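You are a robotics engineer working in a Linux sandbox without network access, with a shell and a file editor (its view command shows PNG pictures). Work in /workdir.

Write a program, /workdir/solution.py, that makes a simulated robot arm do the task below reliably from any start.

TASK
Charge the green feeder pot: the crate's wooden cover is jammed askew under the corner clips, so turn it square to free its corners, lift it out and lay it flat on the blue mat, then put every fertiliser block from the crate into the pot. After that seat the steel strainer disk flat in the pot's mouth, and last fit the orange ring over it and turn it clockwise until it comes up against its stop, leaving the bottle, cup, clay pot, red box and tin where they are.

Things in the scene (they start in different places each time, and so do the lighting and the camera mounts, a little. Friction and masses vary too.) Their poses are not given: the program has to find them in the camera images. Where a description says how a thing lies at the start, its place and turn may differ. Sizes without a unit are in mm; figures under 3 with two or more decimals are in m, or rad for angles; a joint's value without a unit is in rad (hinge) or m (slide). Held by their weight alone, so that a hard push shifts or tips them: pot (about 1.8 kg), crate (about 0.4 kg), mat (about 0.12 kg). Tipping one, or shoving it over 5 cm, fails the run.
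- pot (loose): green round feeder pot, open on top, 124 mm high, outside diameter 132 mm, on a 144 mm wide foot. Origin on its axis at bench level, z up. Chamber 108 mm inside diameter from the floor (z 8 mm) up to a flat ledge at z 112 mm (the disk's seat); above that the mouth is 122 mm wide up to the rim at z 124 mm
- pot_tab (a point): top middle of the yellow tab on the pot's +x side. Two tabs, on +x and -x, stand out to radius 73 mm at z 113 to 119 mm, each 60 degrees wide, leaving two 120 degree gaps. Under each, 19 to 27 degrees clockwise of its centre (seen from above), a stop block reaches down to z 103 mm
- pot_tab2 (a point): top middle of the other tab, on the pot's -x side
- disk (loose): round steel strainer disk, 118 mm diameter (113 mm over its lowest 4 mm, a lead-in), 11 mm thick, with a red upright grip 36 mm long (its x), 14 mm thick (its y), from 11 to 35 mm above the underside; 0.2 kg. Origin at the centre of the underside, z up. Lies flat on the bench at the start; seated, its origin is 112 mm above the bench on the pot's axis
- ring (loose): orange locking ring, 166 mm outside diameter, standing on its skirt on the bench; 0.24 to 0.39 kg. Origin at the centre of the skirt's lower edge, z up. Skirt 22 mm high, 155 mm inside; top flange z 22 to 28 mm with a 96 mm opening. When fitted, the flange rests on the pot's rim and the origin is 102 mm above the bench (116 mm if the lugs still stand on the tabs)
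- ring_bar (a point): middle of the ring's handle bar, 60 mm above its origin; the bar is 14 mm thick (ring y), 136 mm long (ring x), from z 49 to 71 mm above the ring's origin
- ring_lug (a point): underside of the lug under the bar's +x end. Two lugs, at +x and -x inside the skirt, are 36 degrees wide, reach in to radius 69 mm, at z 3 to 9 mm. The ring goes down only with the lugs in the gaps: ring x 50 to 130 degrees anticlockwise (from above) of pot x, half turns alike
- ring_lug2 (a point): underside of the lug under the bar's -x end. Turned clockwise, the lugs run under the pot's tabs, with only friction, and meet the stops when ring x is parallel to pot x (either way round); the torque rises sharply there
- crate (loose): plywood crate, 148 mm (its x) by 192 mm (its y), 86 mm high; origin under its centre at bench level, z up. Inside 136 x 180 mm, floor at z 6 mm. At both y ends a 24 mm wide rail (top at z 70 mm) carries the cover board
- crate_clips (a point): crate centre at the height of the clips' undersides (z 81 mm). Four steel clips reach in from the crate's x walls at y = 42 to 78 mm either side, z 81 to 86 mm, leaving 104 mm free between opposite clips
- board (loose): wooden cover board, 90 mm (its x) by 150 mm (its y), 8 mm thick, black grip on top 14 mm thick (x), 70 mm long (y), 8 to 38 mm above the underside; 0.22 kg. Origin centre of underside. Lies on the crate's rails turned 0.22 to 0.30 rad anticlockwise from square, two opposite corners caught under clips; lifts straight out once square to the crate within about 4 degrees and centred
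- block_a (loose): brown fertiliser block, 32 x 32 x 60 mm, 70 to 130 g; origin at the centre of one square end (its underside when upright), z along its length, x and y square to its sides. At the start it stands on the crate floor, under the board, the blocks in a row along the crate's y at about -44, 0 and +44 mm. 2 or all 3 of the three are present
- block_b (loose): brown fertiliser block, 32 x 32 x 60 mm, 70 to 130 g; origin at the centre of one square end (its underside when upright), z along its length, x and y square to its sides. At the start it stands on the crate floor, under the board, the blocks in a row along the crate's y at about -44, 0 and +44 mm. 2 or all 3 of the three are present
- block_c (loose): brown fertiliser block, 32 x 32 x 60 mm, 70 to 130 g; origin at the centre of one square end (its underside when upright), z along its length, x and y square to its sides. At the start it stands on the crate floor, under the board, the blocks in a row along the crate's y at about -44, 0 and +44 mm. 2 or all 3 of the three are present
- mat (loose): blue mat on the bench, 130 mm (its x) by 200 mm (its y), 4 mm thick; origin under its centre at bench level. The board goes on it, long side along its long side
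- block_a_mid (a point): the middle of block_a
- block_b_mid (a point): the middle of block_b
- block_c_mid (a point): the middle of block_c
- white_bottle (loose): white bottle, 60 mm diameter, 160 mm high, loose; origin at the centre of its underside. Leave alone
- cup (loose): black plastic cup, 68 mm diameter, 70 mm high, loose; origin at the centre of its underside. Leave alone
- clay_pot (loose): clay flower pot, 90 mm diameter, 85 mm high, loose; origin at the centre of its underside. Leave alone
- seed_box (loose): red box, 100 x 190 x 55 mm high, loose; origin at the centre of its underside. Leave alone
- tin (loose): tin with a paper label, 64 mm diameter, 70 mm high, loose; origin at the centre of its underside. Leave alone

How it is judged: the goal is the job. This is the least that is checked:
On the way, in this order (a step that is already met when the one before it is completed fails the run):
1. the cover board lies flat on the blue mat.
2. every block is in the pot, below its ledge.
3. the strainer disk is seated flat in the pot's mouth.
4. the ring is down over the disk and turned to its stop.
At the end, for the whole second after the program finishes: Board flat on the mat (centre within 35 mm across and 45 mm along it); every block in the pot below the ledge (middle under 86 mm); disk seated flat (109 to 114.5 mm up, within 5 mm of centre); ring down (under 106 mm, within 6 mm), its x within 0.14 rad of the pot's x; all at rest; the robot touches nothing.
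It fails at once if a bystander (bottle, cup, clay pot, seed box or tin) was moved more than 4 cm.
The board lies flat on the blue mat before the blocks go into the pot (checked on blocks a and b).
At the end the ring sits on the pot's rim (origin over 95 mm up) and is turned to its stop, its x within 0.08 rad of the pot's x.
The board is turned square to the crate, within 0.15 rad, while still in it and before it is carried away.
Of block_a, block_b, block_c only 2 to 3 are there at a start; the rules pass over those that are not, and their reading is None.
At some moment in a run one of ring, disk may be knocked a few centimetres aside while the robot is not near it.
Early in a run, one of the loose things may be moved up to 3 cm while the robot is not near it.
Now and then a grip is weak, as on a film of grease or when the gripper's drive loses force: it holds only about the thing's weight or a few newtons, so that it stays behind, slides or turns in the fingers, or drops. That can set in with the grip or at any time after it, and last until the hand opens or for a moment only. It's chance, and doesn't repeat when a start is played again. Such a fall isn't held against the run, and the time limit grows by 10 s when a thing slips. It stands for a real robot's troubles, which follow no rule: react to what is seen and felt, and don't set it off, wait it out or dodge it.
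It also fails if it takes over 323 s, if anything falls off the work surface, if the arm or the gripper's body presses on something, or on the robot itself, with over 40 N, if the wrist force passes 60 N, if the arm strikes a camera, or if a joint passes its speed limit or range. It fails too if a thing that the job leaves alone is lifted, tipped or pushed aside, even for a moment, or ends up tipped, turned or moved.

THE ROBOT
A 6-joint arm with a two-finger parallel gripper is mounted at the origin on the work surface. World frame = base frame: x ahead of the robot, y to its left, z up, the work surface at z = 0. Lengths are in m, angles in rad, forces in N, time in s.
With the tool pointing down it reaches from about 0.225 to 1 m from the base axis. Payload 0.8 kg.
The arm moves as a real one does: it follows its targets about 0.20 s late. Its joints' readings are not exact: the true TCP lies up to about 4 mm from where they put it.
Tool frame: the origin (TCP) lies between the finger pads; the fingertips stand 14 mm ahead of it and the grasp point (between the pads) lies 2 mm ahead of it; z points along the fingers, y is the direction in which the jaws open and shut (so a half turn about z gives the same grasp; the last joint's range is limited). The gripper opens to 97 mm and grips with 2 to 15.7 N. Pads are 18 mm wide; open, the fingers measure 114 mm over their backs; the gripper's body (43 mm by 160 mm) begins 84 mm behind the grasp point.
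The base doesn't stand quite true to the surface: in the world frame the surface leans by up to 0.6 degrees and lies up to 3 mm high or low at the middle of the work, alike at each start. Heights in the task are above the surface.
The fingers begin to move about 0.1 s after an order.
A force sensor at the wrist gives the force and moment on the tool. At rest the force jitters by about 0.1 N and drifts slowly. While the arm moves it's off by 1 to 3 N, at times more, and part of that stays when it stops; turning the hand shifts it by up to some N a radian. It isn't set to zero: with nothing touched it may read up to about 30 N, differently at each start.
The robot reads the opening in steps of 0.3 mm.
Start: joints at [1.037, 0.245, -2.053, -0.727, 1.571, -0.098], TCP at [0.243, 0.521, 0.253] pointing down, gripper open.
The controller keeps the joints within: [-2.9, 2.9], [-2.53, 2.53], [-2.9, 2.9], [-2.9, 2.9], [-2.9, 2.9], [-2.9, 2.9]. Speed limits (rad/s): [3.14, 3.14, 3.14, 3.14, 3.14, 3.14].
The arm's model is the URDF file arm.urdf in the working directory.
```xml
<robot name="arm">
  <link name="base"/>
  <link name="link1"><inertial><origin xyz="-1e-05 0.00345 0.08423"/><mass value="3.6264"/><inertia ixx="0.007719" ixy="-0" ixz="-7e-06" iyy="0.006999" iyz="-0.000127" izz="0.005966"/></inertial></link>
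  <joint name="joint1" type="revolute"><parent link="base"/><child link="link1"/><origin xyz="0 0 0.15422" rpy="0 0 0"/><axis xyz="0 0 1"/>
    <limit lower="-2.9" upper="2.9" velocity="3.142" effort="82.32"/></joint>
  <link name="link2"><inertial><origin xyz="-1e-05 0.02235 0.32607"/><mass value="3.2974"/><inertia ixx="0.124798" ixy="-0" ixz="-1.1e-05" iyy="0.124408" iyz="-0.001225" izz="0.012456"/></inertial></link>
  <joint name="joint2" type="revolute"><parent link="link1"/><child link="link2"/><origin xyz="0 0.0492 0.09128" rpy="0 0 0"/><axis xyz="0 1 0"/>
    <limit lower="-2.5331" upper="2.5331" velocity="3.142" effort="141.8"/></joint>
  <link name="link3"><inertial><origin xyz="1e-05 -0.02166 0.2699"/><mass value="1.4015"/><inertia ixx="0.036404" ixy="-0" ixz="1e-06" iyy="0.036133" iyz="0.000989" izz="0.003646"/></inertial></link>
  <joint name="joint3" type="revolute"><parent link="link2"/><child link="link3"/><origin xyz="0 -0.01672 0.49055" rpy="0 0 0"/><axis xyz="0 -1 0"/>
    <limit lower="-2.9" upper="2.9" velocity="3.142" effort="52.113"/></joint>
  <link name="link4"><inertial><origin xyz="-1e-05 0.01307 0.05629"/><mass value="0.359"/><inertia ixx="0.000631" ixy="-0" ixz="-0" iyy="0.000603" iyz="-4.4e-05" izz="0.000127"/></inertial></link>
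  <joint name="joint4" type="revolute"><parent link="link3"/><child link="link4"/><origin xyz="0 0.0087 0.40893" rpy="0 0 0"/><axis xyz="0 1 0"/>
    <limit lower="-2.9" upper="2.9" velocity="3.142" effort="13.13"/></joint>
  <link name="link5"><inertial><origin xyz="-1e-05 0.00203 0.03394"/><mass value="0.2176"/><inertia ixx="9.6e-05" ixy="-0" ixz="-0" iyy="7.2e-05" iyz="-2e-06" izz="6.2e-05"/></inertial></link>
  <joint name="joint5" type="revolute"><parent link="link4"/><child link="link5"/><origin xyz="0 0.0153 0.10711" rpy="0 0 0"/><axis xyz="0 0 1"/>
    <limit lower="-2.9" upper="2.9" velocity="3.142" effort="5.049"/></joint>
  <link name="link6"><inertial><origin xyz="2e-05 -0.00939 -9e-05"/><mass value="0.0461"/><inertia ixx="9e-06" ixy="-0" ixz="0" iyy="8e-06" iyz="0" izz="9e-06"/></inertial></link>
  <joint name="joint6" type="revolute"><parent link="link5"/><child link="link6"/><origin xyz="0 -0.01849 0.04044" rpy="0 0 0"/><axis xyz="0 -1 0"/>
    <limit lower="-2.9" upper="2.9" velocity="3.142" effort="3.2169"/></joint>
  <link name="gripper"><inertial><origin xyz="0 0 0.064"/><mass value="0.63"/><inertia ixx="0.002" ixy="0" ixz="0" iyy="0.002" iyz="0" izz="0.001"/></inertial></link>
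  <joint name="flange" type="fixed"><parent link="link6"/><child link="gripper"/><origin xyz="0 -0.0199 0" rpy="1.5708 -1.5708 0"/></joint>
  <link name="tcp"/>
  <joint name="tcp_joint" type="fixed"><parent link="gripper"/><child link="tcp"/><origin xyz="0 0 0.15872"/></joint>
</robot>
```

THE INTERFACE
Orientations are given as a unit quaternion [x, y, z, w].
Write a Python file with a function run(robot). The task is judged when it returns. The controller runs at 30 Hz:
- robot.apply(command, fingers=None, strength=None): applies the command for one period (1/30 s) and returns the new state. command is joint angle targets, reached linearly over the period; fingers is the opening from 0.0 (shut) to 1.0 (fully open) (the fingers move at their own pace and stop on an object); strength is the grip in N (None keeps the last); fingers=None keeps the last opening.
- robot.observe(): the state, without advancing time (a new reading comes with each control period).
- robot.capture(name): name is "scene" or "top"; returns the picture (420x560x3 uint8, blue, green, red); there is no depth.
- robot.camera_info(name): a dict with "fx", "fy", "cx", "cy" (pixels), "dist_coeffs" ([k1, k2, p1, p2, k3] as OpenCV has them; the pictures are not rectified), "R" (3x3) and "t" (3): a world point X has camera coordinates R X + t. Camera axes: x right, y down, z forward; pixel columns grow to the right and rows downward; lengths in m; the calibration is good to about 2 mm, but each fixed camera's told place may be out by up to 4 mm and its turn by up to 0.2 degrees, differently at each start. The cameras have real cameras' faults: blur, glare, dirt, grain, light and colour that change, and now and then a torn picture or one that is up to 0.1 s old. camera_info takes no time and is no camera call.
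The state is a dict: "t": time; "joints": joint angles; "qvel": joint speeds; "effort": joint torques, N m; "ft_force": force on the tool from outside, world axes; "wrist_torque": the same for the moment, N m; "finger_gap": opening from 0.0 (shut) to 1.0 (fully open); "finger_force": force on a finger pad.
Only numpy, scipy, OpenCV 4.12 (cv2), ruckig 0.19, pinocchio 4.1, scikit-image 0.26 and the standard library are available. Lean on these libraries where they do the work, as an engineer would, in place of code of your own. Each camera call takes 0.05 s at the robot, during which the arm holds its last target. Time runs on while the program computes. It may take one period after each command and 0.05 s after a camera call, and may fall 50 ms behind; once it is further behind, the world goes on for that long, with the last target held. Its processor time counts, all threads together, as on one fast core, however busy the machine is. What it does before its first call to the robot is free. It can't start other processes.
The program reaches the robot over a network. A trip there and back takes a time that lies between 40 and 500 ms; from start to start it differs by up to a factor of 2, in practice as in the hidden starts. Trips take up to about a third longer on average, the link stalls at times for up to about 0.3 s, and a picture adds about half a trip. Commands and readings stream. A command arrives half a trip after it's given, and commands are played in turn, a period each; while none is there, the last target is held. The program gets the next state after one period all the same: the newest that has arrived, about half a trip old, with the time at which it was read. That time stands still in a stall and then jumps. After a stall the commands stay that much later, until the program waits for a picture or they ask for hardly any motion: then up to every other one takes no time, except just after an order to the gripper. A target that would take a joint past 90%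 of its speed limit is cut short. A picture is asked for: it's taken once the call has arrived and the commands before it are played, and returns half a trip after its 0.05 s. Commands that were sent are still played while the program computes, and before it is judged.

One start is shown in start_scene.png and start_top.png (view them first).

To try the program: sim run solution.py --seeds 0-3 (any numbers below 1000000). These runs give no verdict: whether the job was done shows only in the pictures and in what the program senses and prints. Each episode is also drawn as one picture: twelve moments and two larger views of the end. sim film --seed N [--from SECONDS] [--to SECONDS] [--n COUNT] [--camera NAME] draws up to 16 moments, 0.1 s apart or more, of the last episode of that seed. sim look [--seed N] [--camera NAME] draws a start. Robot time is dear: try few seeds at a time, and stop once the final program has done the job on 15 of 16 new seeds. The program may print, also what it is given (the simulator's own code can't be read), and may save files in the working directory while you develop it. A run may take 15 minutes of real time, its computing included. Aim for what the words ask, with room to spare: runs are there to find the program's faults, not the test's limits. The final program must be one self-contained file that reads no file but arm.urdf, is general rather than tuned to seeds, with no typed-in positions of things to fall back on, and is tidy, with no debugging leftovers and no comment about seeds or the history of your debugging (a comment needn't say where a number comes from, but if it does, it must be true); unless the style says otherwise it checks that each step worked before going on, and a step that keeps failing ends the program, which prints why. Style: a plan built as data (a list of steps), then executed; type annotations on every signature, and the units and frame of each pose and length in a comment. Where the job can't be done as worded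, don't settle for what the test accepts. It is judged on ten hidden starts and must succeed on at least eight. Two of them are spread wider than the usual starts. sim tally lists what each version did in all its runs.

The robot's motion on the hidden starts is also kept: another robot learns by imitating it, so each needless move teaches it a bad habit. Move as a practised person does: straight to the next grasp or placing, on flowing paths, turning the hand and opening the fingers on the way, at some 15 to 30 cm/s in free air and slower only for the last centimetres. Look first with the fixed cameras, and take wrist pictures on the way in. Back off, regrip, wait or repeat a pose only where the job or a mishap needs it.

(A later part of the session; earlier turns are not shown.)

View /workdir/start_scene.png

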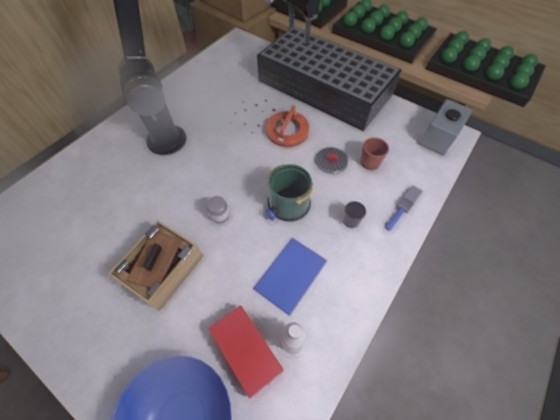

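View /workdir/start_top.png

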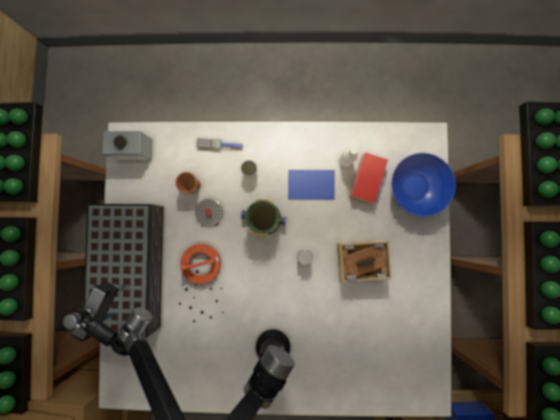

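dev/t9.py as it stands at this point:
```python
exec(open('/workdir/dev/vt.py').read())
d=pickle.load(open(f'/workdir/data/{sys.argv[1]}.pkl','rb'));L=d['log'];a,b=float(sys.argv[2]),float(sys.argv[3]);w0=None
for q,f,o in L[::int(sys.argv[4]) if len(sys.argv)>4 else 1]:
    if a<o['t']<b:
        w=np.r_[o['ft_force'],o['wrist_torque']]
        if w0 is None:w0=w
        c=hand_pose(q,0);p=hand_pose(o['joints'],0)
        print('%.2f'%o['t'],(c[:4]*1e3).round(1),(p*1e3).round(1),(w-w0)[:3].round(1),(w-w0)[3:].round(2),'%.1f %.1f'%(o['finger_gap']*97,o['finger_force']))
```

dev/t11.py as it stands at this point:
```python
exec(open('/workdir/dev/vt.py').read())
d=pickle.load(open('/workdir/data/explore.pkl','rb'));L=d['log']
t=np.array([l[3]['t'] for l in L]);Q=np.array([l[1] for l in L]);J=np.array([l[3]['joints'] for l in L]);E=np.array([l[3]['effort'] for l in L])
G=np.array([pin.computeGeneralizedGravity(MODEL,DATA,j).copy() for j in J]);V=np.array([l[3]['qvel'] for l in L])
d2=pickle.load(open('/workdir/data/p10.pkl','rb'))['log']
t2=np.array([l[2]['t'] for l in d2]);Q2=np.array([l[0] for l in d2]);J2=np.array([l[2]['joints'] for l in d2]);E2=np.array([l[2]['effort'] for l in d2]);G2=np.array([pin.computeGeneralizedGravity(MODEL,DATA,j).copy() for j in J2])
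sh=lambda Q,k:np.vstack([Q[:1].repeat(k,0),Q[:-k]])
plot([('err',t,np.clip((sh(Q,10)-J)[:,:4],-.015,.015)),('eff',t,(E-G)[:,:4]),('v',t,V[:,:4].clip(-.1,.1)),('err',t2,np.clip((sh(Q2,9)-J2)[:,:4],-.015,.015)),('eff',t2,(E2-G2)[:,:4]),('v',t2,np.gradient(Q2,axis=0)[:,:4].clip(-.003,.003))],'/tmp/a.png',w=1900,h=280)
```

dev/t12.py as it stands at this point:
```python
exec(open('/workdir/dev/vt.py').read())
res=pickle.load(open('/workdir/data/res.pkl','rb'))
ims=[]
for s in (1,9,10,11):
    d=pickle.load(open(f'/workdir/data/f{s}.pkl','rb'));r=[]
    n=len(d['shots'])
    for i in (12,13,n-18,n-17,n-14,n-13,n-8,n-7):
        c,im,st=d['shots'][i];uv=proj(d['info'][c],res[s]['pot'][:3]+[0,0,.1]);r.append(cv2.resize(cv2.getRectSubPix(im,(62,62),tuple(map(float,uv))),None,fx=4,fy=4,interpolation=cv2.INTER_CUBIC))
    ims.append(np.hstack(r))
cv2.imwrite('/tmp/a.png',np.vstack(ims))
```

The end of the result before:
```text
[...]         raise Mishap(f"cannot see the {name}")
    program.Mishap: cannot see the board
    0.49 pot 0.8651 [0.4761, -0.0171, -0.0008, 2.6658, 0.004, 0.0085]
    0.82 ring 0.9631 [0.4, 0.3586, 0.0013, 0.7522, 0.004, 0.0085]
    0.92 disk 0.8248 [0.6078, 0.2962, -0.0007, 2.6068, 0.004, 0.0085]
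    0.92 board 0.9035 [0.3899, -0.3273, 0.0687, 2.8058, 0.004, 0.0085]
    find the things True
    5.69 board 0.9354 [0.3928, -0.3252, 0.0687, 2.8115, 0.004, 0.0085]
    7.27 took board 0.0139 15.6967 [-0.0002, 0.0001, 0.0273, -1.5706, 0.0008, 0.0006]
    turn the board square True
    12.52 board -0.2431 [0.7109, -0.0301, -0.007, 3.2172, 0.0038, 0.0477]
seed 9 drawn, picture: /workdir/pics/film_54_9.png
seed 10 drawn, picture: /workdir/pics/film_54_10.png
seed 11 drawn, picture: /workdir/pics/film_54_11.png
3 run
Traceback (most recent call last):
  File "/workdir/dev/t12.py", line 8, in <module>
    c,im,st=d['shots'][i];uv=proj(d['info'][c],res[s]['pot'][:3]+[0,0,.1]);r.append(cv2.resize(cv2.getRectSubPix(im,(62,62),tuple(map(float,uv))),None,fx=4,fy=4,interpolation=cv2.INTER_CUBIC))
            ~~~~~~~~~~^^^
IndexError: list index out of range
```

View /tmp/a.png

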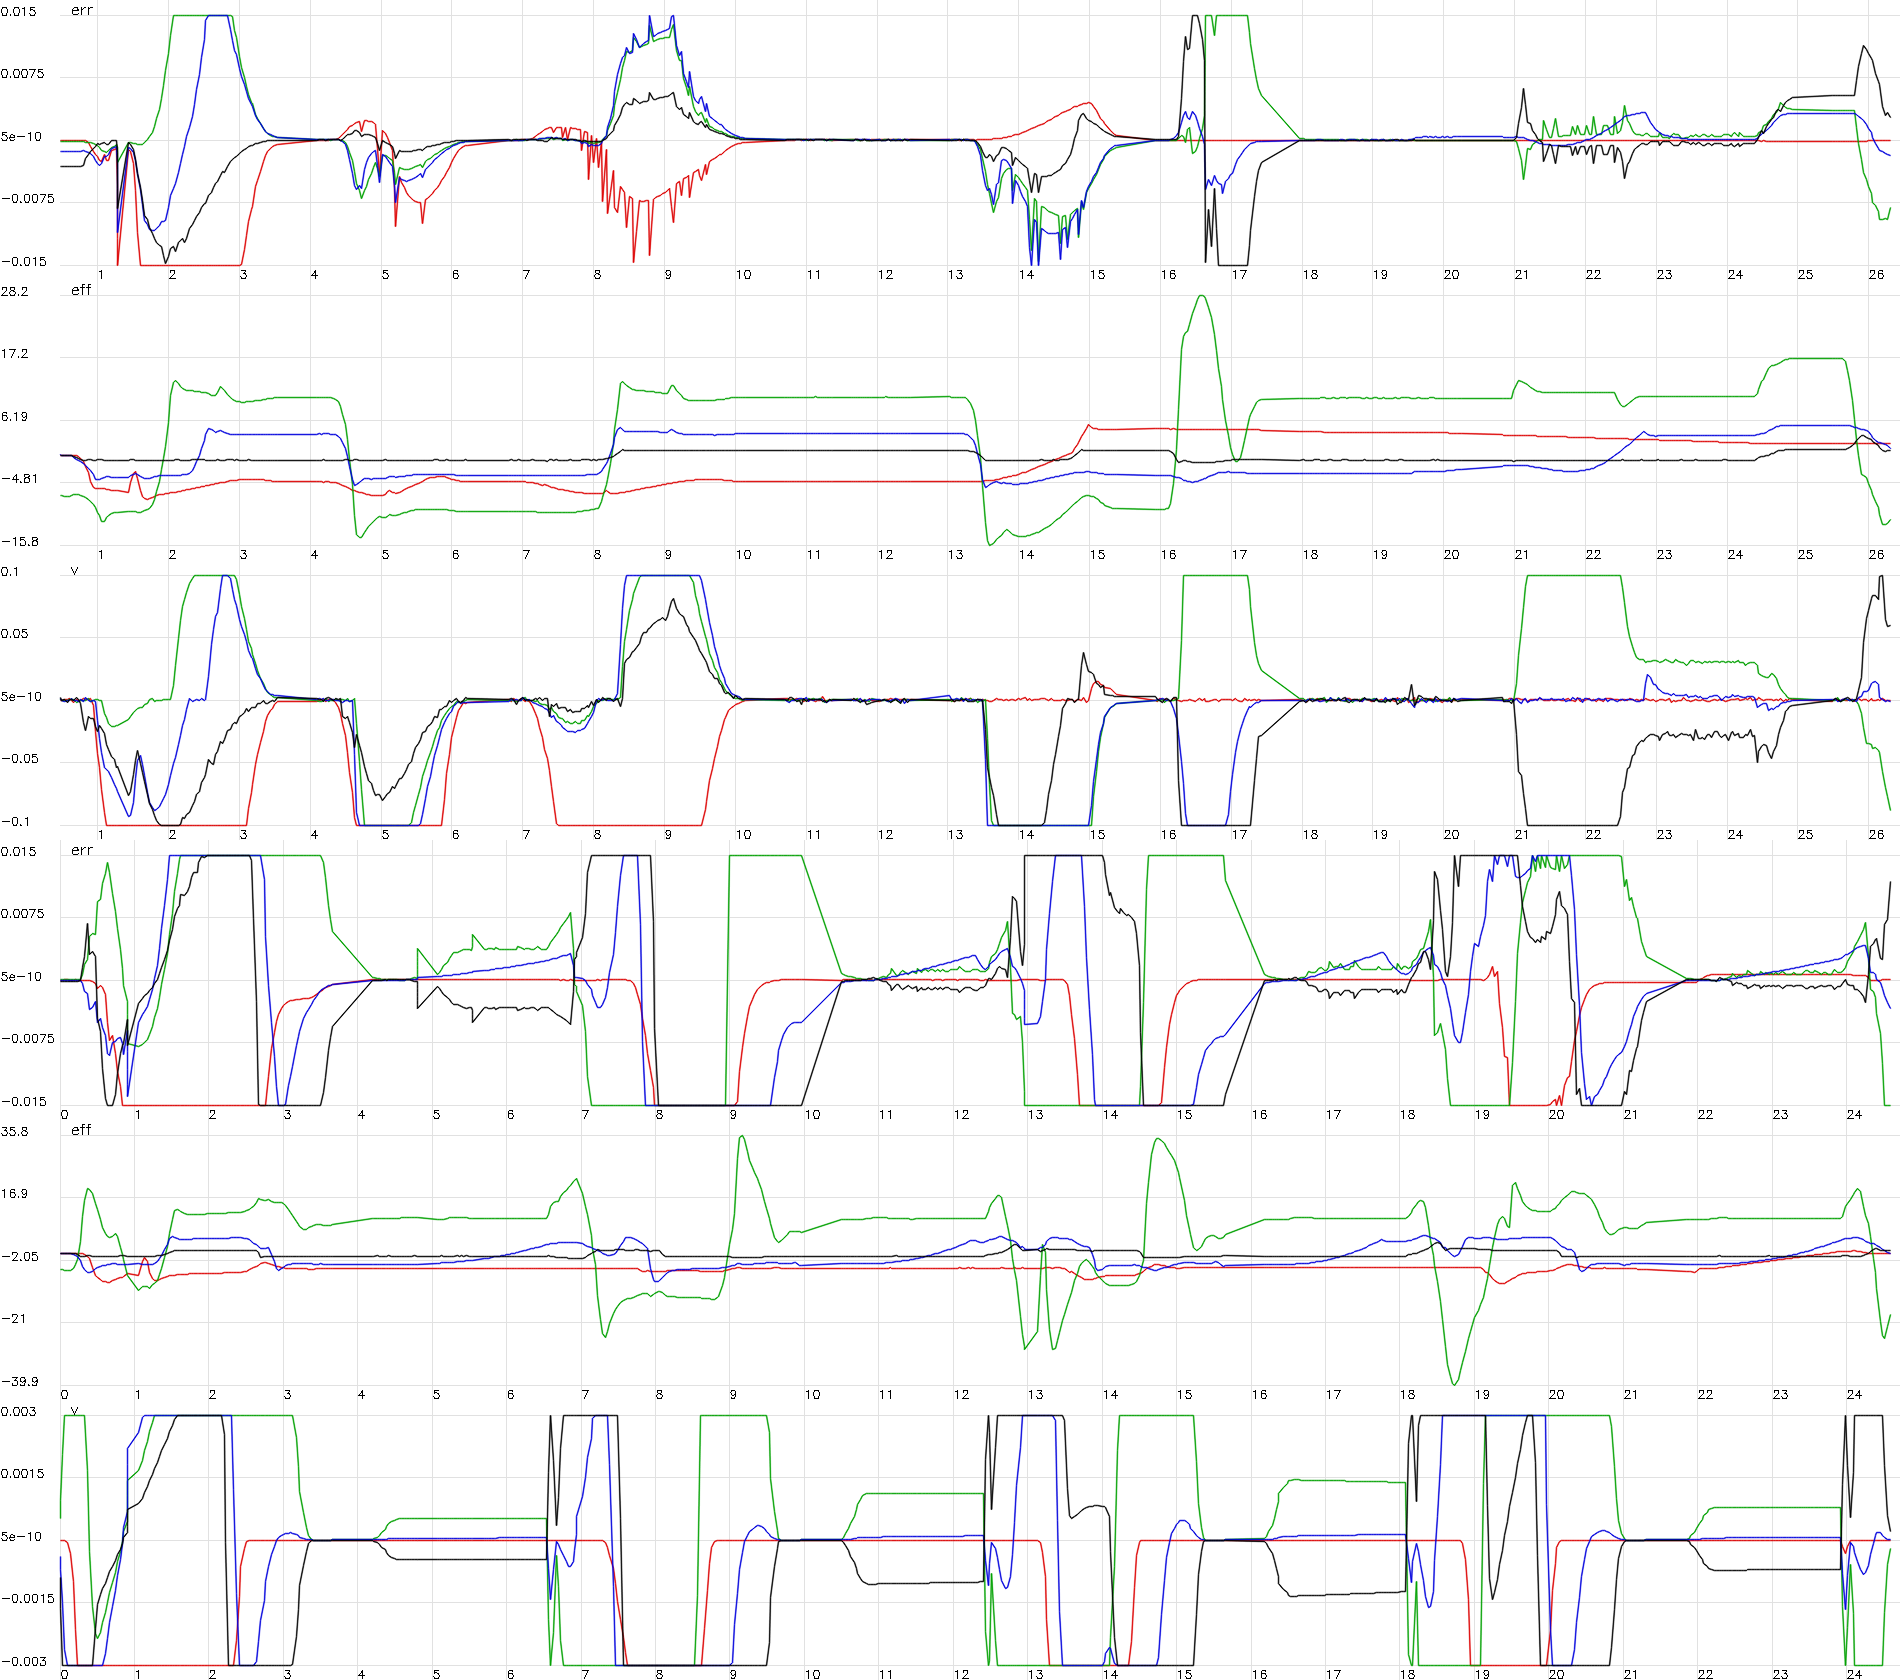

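```bash
cd /workdir; python dev/t9.py f9 15.3 17 2; python dev/t9.py f11 7.2 12.6 5 | cut -c1-8,45-; cat > dev/shots.py <<'E'
exec(open('/workdir/dev/vt.py').read())
ims=[]
for a in sys.argv[1:]:
    f,idx=a.split(':');d=pickle.load(open(f'/workdir/data/{f}.pkl','rb'))
    for i in map(int,idx.split(',')):
        c,im,st=d['shots'][i];v,h=runviews(d,i);uv=proj(d['info'][c],np.r_[h[:2],max(h[2]-.03,0)])
        im=(v.image*200).clip(0,255).astype(np.uint8)
        o=cv2.resize(cv2.getRectSubPix(im,(120,120),tuple(map(float,uv))),None,fx=4,fy=4,interpolation=cv2.INTER_CUBIC);cv2.putText(o,f'{f} {i} {st["t"]:.1f}',(5,20),0,.7,(0,0,255),2);ims.append(o)
ims+=[ims[0]*0]*(-len(ims)%4)
cv2.imwrite('/tmp/a.png',np.vstack([np.hstack(ims[i:i+4]) for i in range(0,len(ims),4)]))
E
python dev/shots.py f11:-4,-3,-2,-1 f10:-4,-3,-2,-1 f1:10,11,18,19; sim film --seed 9 --from 15.3 --to 16.6 --n 8
```

View /tmp/a.png

```text
15.48 [ 411.8 -340.3   50.5 1659.1] [ 411.9 -340.5   50.7 1659.3    3.4    7.9] [0. 0. 0.] [0. 0. 0.] 32.1 4.0
15.55 [ 411.8 -340.3   51.6 1659.1] [ 411.9 -340.4   50.5 1659.3    3.6    8.1] [-0.1 -0.  -0.2] [0.02 0.01 0.01] 32.1 3.7
15.62 [ 411.8 -340.3   55.9 1659.1] [ 411.9 -340.4   50.5 1659.3    3.8    8.2] [ 0.1 -0.1 -0.3] [0.01 0.01 0.03] 32.1 3.7
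15.68 [ 411.8 -340.3   65.2 1659.1] [ 411.9 -340.4   50.4 1659.3    3.8    8.2] [ 0.2  0.1 -0.3] [ 0.01  0.   -0.  ] 32.1 3.7
15.75 [ 411.8 -340.3   79.3 1659.1] [ 411.9 -340.4   50.4 1659.3    3.8    8.2] [ 0.1 -0.1 -0.3] [0.03 0.02 0.  ] 32.1 3.7
15.82 [ 411.8 -340.3   96.6 1659.1] [ 411.9 -340.4   50.4 1659.3    3.9    8.4] [ 0.3 -0.3  0.3] [-0.01 -0.01  0.01] 32.1 3.7
15.88 [ 411.8 -340.3  115.  1659.1] [ 410.8 -339.3   50.3 1659.3    9.    13.4] [-0.4 -0.2 -1.9] [0.01 0.06 0.  ] 32.1 3.7
15.93 [ 411.8 -340.3  133.5 1659.1] [ 410.2 -338.7   53.1 1659.3   11.8   16.2] [-0.4  0.  -2. ] [0.02 0.07 0.  ] 32.1 3.7
16.00 [ 411.8 -340.3  151.9 1659.1] [ 409.7 -338.2   61.5 1659.3   13.2   17.5] [-0.7  0.4 -1.5] [0.01 0.05 0.  ] 32.1 3.7
16.07 [ 411.8 -340.3  170.3 1659.1] [ 408.7 -337.2   75.2 1659.3   15.1   19.4] [-0.7  0.3 -1.3] [ 0.01  0.04 -0.  ] 31.8 3.5
16.15 [ 412.3 -339.3  187.7 1659.1] [ 407.5 -335.9   91.8 1659.3   17.2   21.5] [-0.6  0.2 -1.1] [ 0.03  0.1  -0.  ] 10.5 0.0
16.22 [ 413.6 -336.3  201.8 1659.1] [ 407.5 -336.   108.9 1659.3   16.9   21.2] [-1.  -0.3 -1.4] [0.03 0.11 0.  ] 2.5 0.0
16.27 [ 415.7 -331.8  211.  1659.1] [ 407.9 -336.4  124.6 1659.3   16.2   20.5] [-0.1  0.3 -0.1] [ 0.01  0.1  -0.  ] 0.6 0.0
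16.35 [ 417.7 -327.3  215.3 1659.1] [ 408.2 -336.7  144.9 1659.3   15.4   19.7] [-0.2 -0.1 -1.1] [0.01 0.1  0.01] 0.6 0.0
16.42 [ 419.1 -324.4  216.5 1659.1] [ 408.4 -336.9  162.6 1659.3   14.4   18.8] [-0.5  1.5  0.1] [0.   0.1  0.01] 0.6 0.0
16.48 [ 419.5 -323.4  216.6 1659.1] [ 408.5 -336.7  178.7 1657.2   13.    17.5] [-1.  -0.1 -0.5] [-0.01  0.12 -0.01] 0.6 0.0
16.54 [ 419.6 -323.3  216.6 1659.1] [ 409.3 -335.2  190.3 1655.3   11.6   16.2] [-0.1 -0.5 -0.6] [-0.01  0.1   0.  ] 0.6 0.0
7.33 [ 3323.8   96.  1240.9    3.1    8.2] [0. 0. 0.] [0. 0. 0.] 13.9 15.7
7.51 [ 3323.8   96.  1240.9    3.1    8.2] [0.  0.1 0.1] [-0.01 -0.01  0.  ] 13.9 15.7
7.67 [ 3323.8   96.  1238.5    3.1    8.1] [ 0.3  0.5 -0.2] [ 0.02 -0.04  0.05] 13.9 15.7
7.83 [ 3323.8   96.  1196.2    3.1    8.1] [ 0.9 -0.2 -0.2] [ 0.03 -0.03  0.05] 13.9 15.7
8.00 [ 3323.8   96.  1101.     3.1    8.1] [-0.1  0.1  0.5] [0.02 0.01 0.06] 13.9 15.7
8.18 [ 3323.8   96.  1018.2    3.1    8.2] [ 0.5 -0.3  0.3] [0.03 0.04 0.08] 13.9 15.7
8.33 [ 3323.8   96.   988.3    3.1    8.2] [-0.1 -0.3  0.3] [0.04 0.04 0.08] 13.9 15.7
8.50 [ 3323.8   96.   980.6    3.1    8.2] [-0.  -0.4  0.7] [-0.01  0.    0.09] 13.9 15.7
8.67 [ 3322.4   96.2  978.3    9.1   13.9] [ 0.7 -0.6 -0.6] [-0.23 -0.26  0.01] 13.9 15.7
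8.83 [ 3321.2  102.   978.3   11.7   16.4] [-0.1 -0.4 -2.9] [-0.01 -0.08  0.01] 13.9 15.7
9.00 [ 3320.6  110.4  978.3   10.5   15.2] [ 0.2  0.2 -3.4] [ 0.02 -0.08  0.01] 13.9 15.7
9.18 [ 4321.8  126.6  978.3    9.4   14.1] [-0.  -0.3 -3.4] [ 0.01 -0.1   0.  ] 13.9 15.7
9.34 [ 4321.2  158.5  980.8    8.2   13.1] [-0.4  1.1 -3.6] [-0.04 -0.06  0.01] 13.9 15.7
9.51 [ 4310.4  187.3 1007.7    2.6    8.1] [ 0.2 -0.1 -3.2] [-0.05 -0.04  0.01] 13.9 15.7
9.67 [ 5286.2  196.3 1063.2    2.4    7.6] [ 0.7 -0.1 -4.3] [-0.   -0.09  0.01] 13.9 15.7
9.83 [ 5256.   201.6 1133.7   -1.1    2.2] [ 0.2 -0.8 -2.4] [ 0.01 -0.09 -0.  ] 13.9 15.7
9.99 [ 5226.1  201.9 1202.6   -0.3    2.4] [ 0.9  0.5 -3.4] [ 0.   -0.1   0.01] 13.9 15.7
10.17 [ -193.   202.1 1279.1    0.3    2.2] [ 1.   0.1 -2.4] [ 0.   -0.09 -0.02] 13.9 15.7
10.33 [ -161.5  202.3 1351.7    0.7    2. ] [ 0.7  0.2 -3.8] [ 0.01 -0.09 -0.01] 13.9 15.7
10.51 [ -128.3  202.6 1424.9    1.1    1.9] [ 2.   0.9 -3.3] [-0.   -0.1  -0.02] 13.9 15.7
10.67 [  -98.3  202.8 1494.1    1.4    1.9] [ 0.9  0.6 -2.5] [ 0.01 -0.1  -0.03] 13.9 15.7
10.82 [  -68.6  202.6 1562.2    1.7    0.9] [ 0.7  0.6 -2.4] [ 0.03 -0.14 -0.03] 13.9 15.7
11.00 [  -43.1  191.4 1619.3    2.2    0.4] [ 2.1  1.6 -2.6] [ 0.07 -0.13 -0.02] 13.9 15.7
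11.17 [  -34.2  158.6 1639.4    1.9   -1.4] [ 1.3  1.6 -2.8] [ 0.04 -0.12 -0.04] 13.9 15.7
11.34 [  -33.2  114.8 1643.1    1.2   -6.8] [ 2.   0.5 -2.4] [ 0.01 -0.1  -0.03] 13.9 15.7
11.51 [  -33.    72.4 1643.6    1.7   -2.9] [ 1.6  0.8 -3.7] [ 0.01 -0.1  -0.03] 13.9 15.7
11.68 [  -32.9   47.1 1645.     2.    -0.4] [ 2.   0.2 -3.9] [ 0.   -0.12 -0.03] 13.9 15.7
11.83 [  -32.7   35.7 1646.1    2.5    3.8] [ 2.2  0.1 -3. ] [-0.02 -0.11 -0.03] 13.9 15.7
picture: /workdir/pics/part_0_9.png
```

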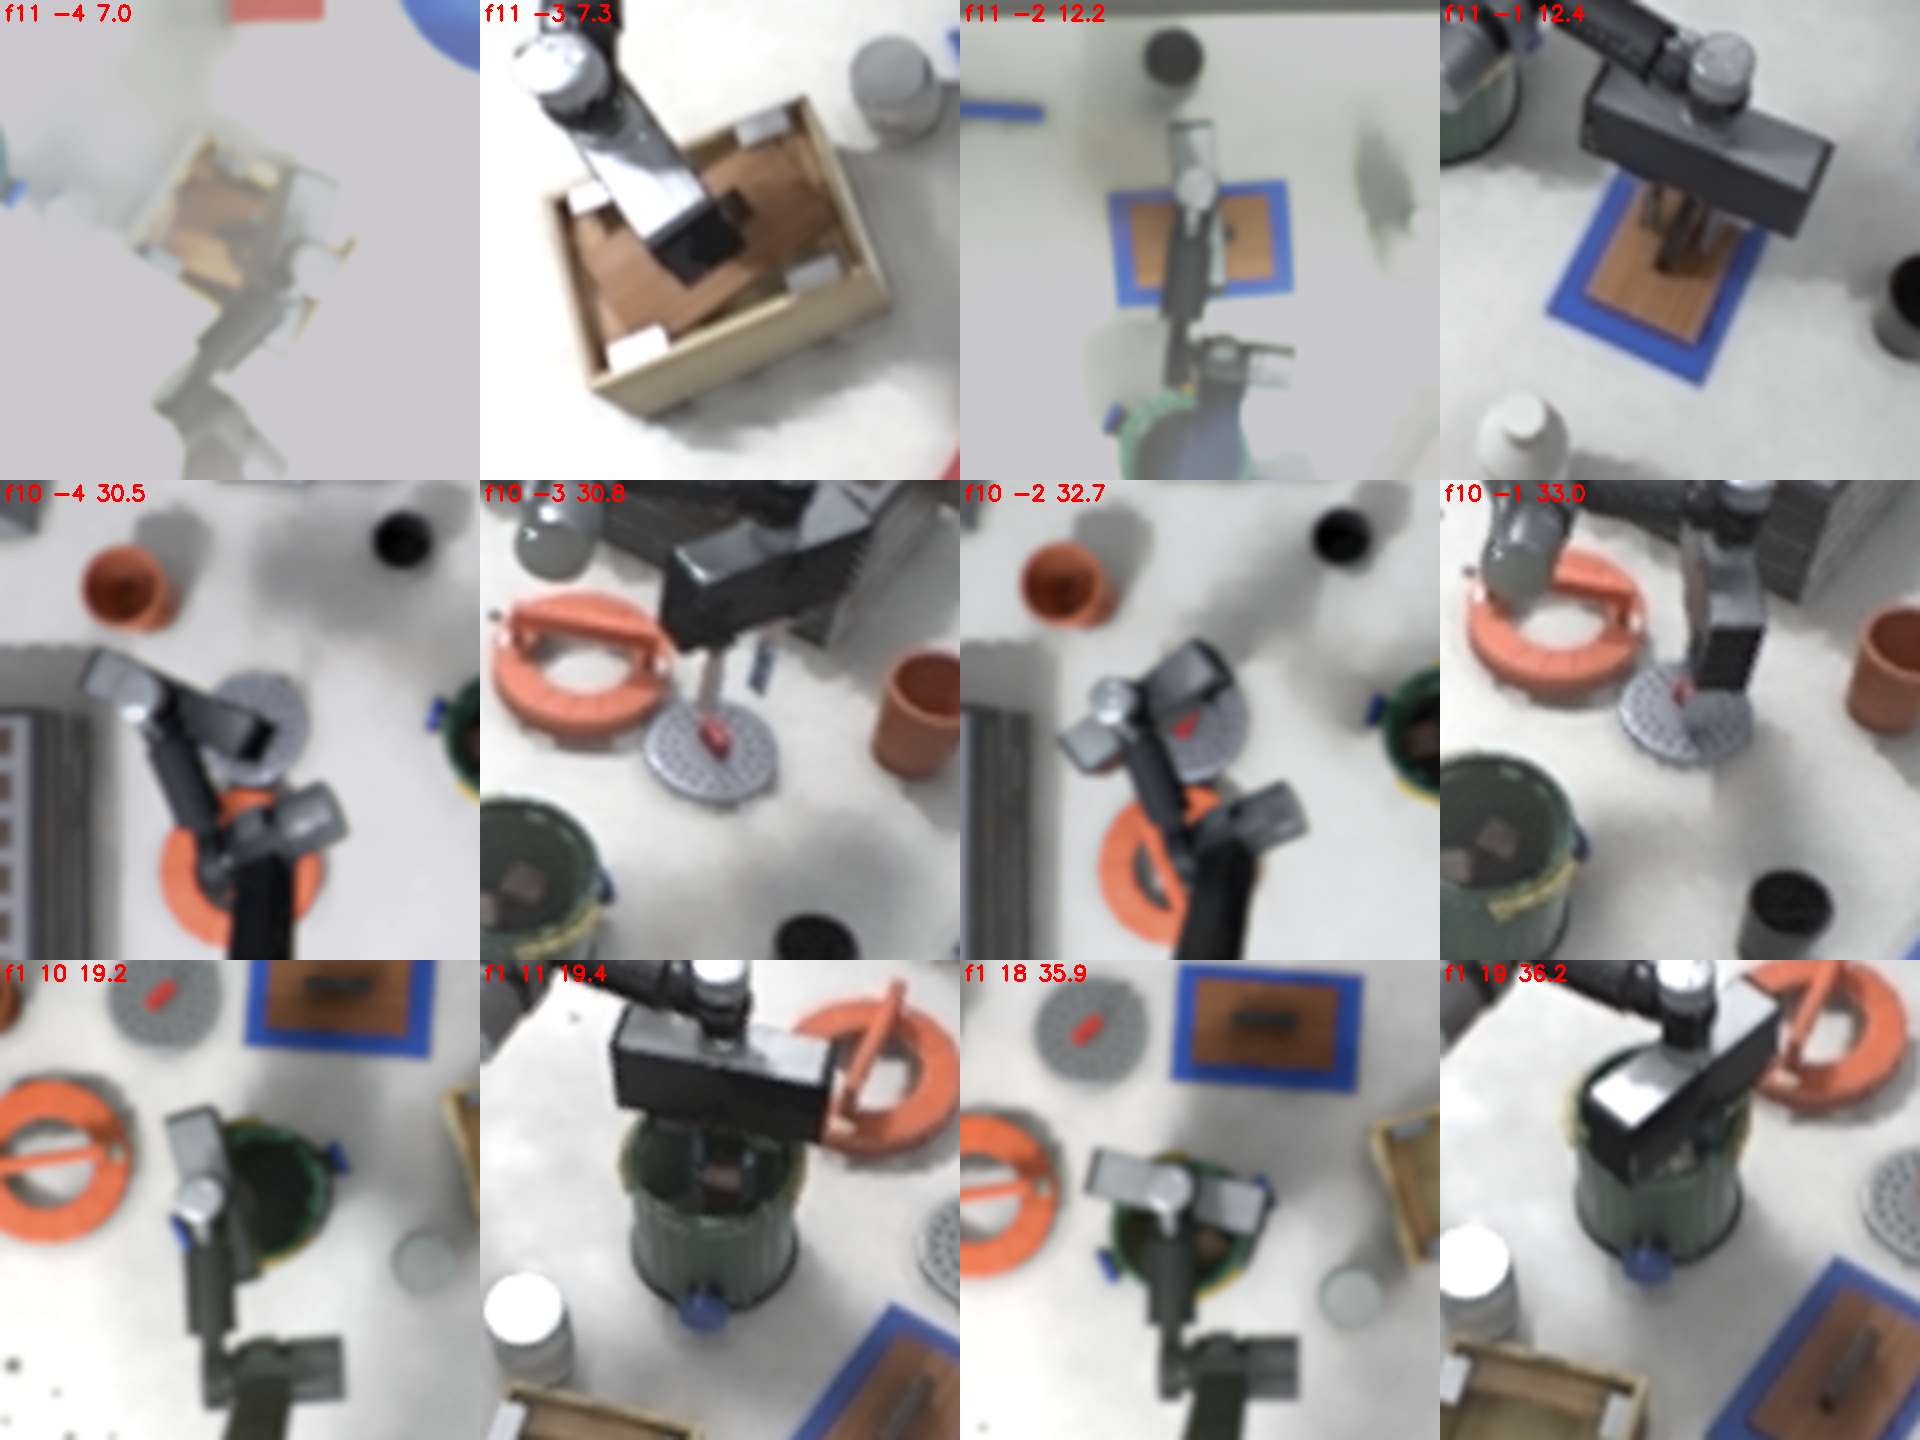

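```bash
cd /workdir; cat > dev/t13.py <<'E'
exec(open('/workdir/dev/vt.py').read())
res=pickle.load(open('/workdir/data/res.pkl','rb'))
def misfit(w,p):
    sh=w.shares(p,w.view.blur).reshape(-1,len(w.nominal));im=w.image.reshape(-1,3);cl=w.clear.reshape(-1,1)
    pull=np.eye(len(w.nominal))*1.0
    col=np.linalg.solve((sh*cl).T@sh+pull,(sh*cl).T@im+pull@np.array(w.nominal))
    m=im-sh@col; c=m-m.mean(1,keepdims=True)
    return ((c**2+LW*m.mean(1,keepdims=True)**2)*cl).sum()
for n in('disk','ring'):
 for vi in (0,1):
  out={k:[] for k in('like',0,.1,1)}
  for s in range(30):
    vs=views(load(s));p=fit(vs,Body(n,res[s][n]),[.01,.01,0,.3,0,0]);v=vs[vi];q=fit([v],Body(n,p+pose(yaw=1.3)),[.01,.01,0,0,0,0],rough=True)
    e=lambda r:int(np.degrees(wrap(fit([v],Body(n,r),[.01,.01,0,.3,0,0])[3]-p[3],np.pi)))
    out['like'].append(e(best_yaw([v],Body(n,q))))
    w=Window(v,Body(n,q),[],4)
    for LW in(0,.1,1): out[LW].append(e(min([np.r_[q[:3],y,0,0] for y in YAWS[n]],key=lambda r:misfit(w,r))))
  for k in out: print(n,vi,k,out[k])
E
python dev/t13.py
```

View /workdir/pics/film_54_9.png

```text
disk 0 like [4, -2, -3, -4, 3, 1, 2, 0, 6, 0, 2, 0, 0, 11, -2, -2, 8, -9, -2, 0, -11, -8, 0, 0, 4, 5, -3, -6, -2, 2]
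disk 0 0 [4, 6, -3, -4, 3, 1, 2, 0, 6, 0, 2, 0, 0, -4, -2, -2, 8, -9, -2, 0, -11, 3, 0, 0, 5, -5, -3, 3, -2, 2]
disk 0 0.1 [9, 6, -3, -4, 3, 5, 2, 0, 0, 0, 2, 0, 0, -2, -2, -2, 8, -9, -2, 0, -6, 3, 0, 0, 4, -5, -3, 3, -2, 2]
disk 0 1 [9, 6, -12, -4, 3, 5, 0, 25, 0, 0, 2, 0, 0, 11, -2, -12, 8, -15, -2, 9, 13, 3, -8, -5, 4, -5, -15, 3, -2, 2]
disk 1 like [0, 1, 40, -9, -5, -8, 4, 8, 5, 0, 8, 6, -3, -9, -1, 3, 2, 7, 6, -3, -11, -2, -6, -41, -6, -10, 2, 1, 22, 2]
disk 1 0 [0, 1, 9, -1, -5, -8, 4, 8, -4, 0, 8, 6, -5, 9, -1, 3, 2, 12, 6, -3, -11, -2, 4, -1, -6, 6, 2, 1, -3, 2]
disk 1 0.1 [0, 1, 22, -1, -5, -8, 6, 8, -4, 0, 3, 6, -3, 0, -1, 3, 2, 12, 6, -3, 7, -2, 4, -1, -6, -5, 0, 1, -3, 2]
disk 1 1 [-2, 1, 22, -9, -5, -8, 6, 8, -4, 0, 3, 8, -3, 0, -1, 3, 2, 12, 6, -16, 7, -2, 9, -1, -6, -5, 0, 6, -2, 2]
ring 0 like [-42, -1, 1, -10, 1, 1, 0, 0, 0, 65, 51, 23, -34, 14, 0, 0, -16, 0, 0, 0, 10, 0, 2, 0, -3, 0, 0, -59, 0, 0]
ring 0 0 [0, 0, -25, 0, 42, 0, 0, 0, 0, 20, 0, 0, 0, 15, 0, 0, 0, 0, 0, 0, 0, 0, 2, 0, -3, 0, 0, 0, 0, 0]
ring 0 0.1 [0, 0, -25, 0, 42, 0, 0, 0, 0, 2, 0, 0, 0, 15, 0, 0, 0, 1, 0, 0, 0, 0, 2, 0, -3, 0, 0, 0, 0, 0]
ring 0 1 [0, -33, 12, 0, -6, 0, 0, 39, -56, 2, 3, 23, 0, 15, 0, 0, 0, 1, 0, 0, 0, -26, 2, 0, -3, 0, 0, 49, 0, 0]
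ring 1 like [1, 1, -23, 0, 41, 0, 0, 0, 2, 19, -2, 0, 0, 12, 0, 0, 1, -2, -1, 0, 0, 3, -1, 0, -2, 0, 0, 0, 1, -1]
ring 1 0 [1, 1, -26, 0, 41, 0, 0, 0, -3, 19, -2, 0, 0, 19, 0, 0, 1, -2, -1, 0, 0, 3, -1, 0, -2, 0, 0, 0, 1, -1]
ring 1 0.1 [1, 1, -26, 0, 41, 0, 0, 0, -3, 19, -2, 0, 0, 19, 0, 0, 1, -2, -1, 0, 0, 3, -1, 0, -2, 0, 0, 0, 1, -1]
ring 1 1 [1, 6, -35, 0, 41, 0, 10, 0, 2, -71, -2, 0, 0, 12, 0, 0, 0, -2, -1, 0, 0, 3, -1, 0, -2, 0, 0, 0, 0, -1]
```

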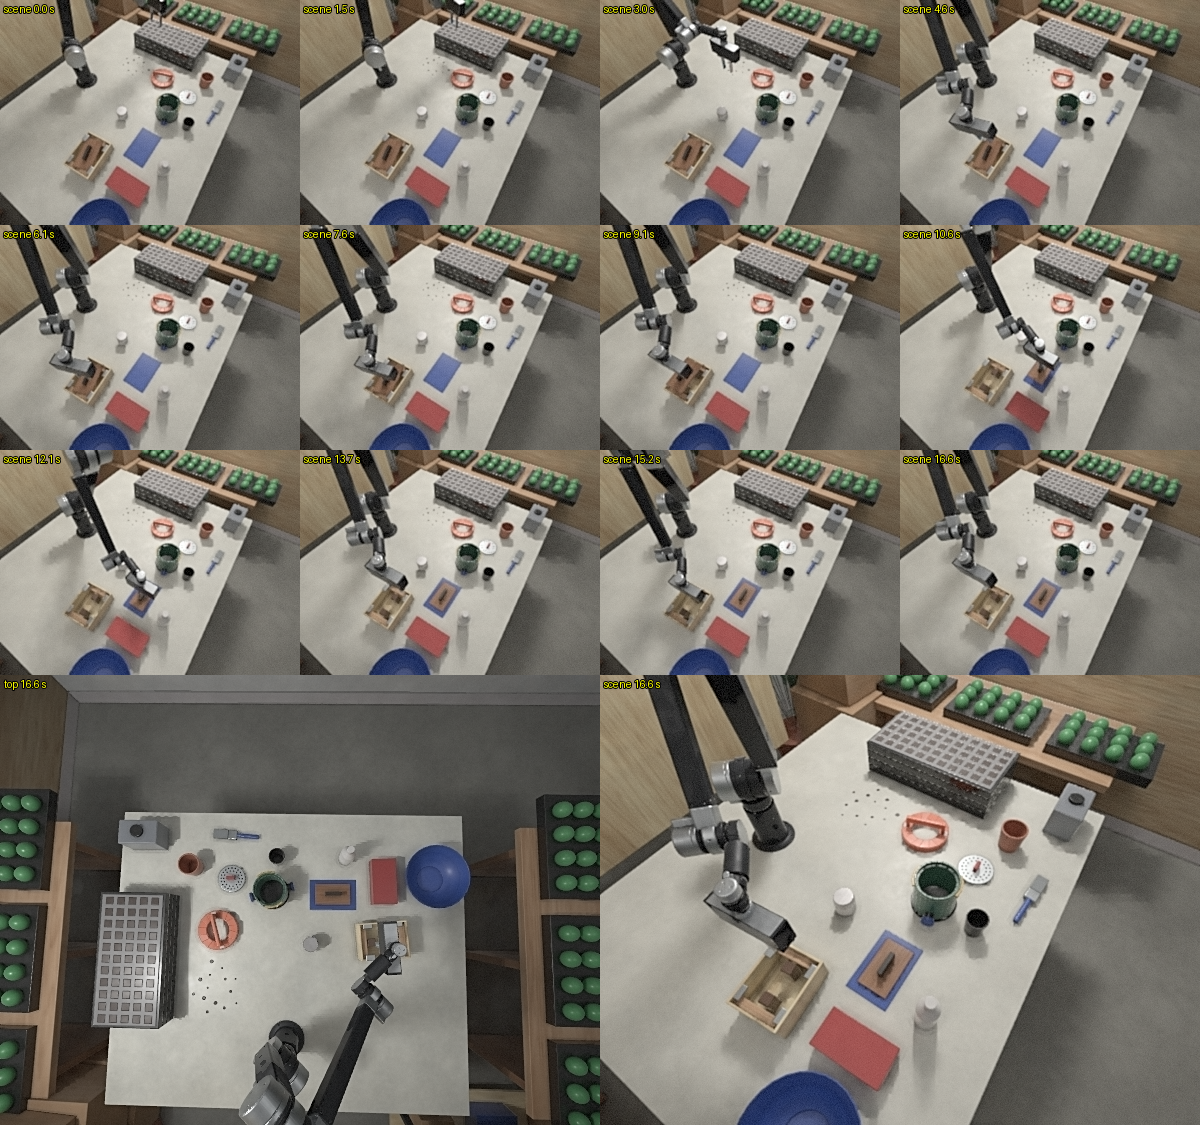

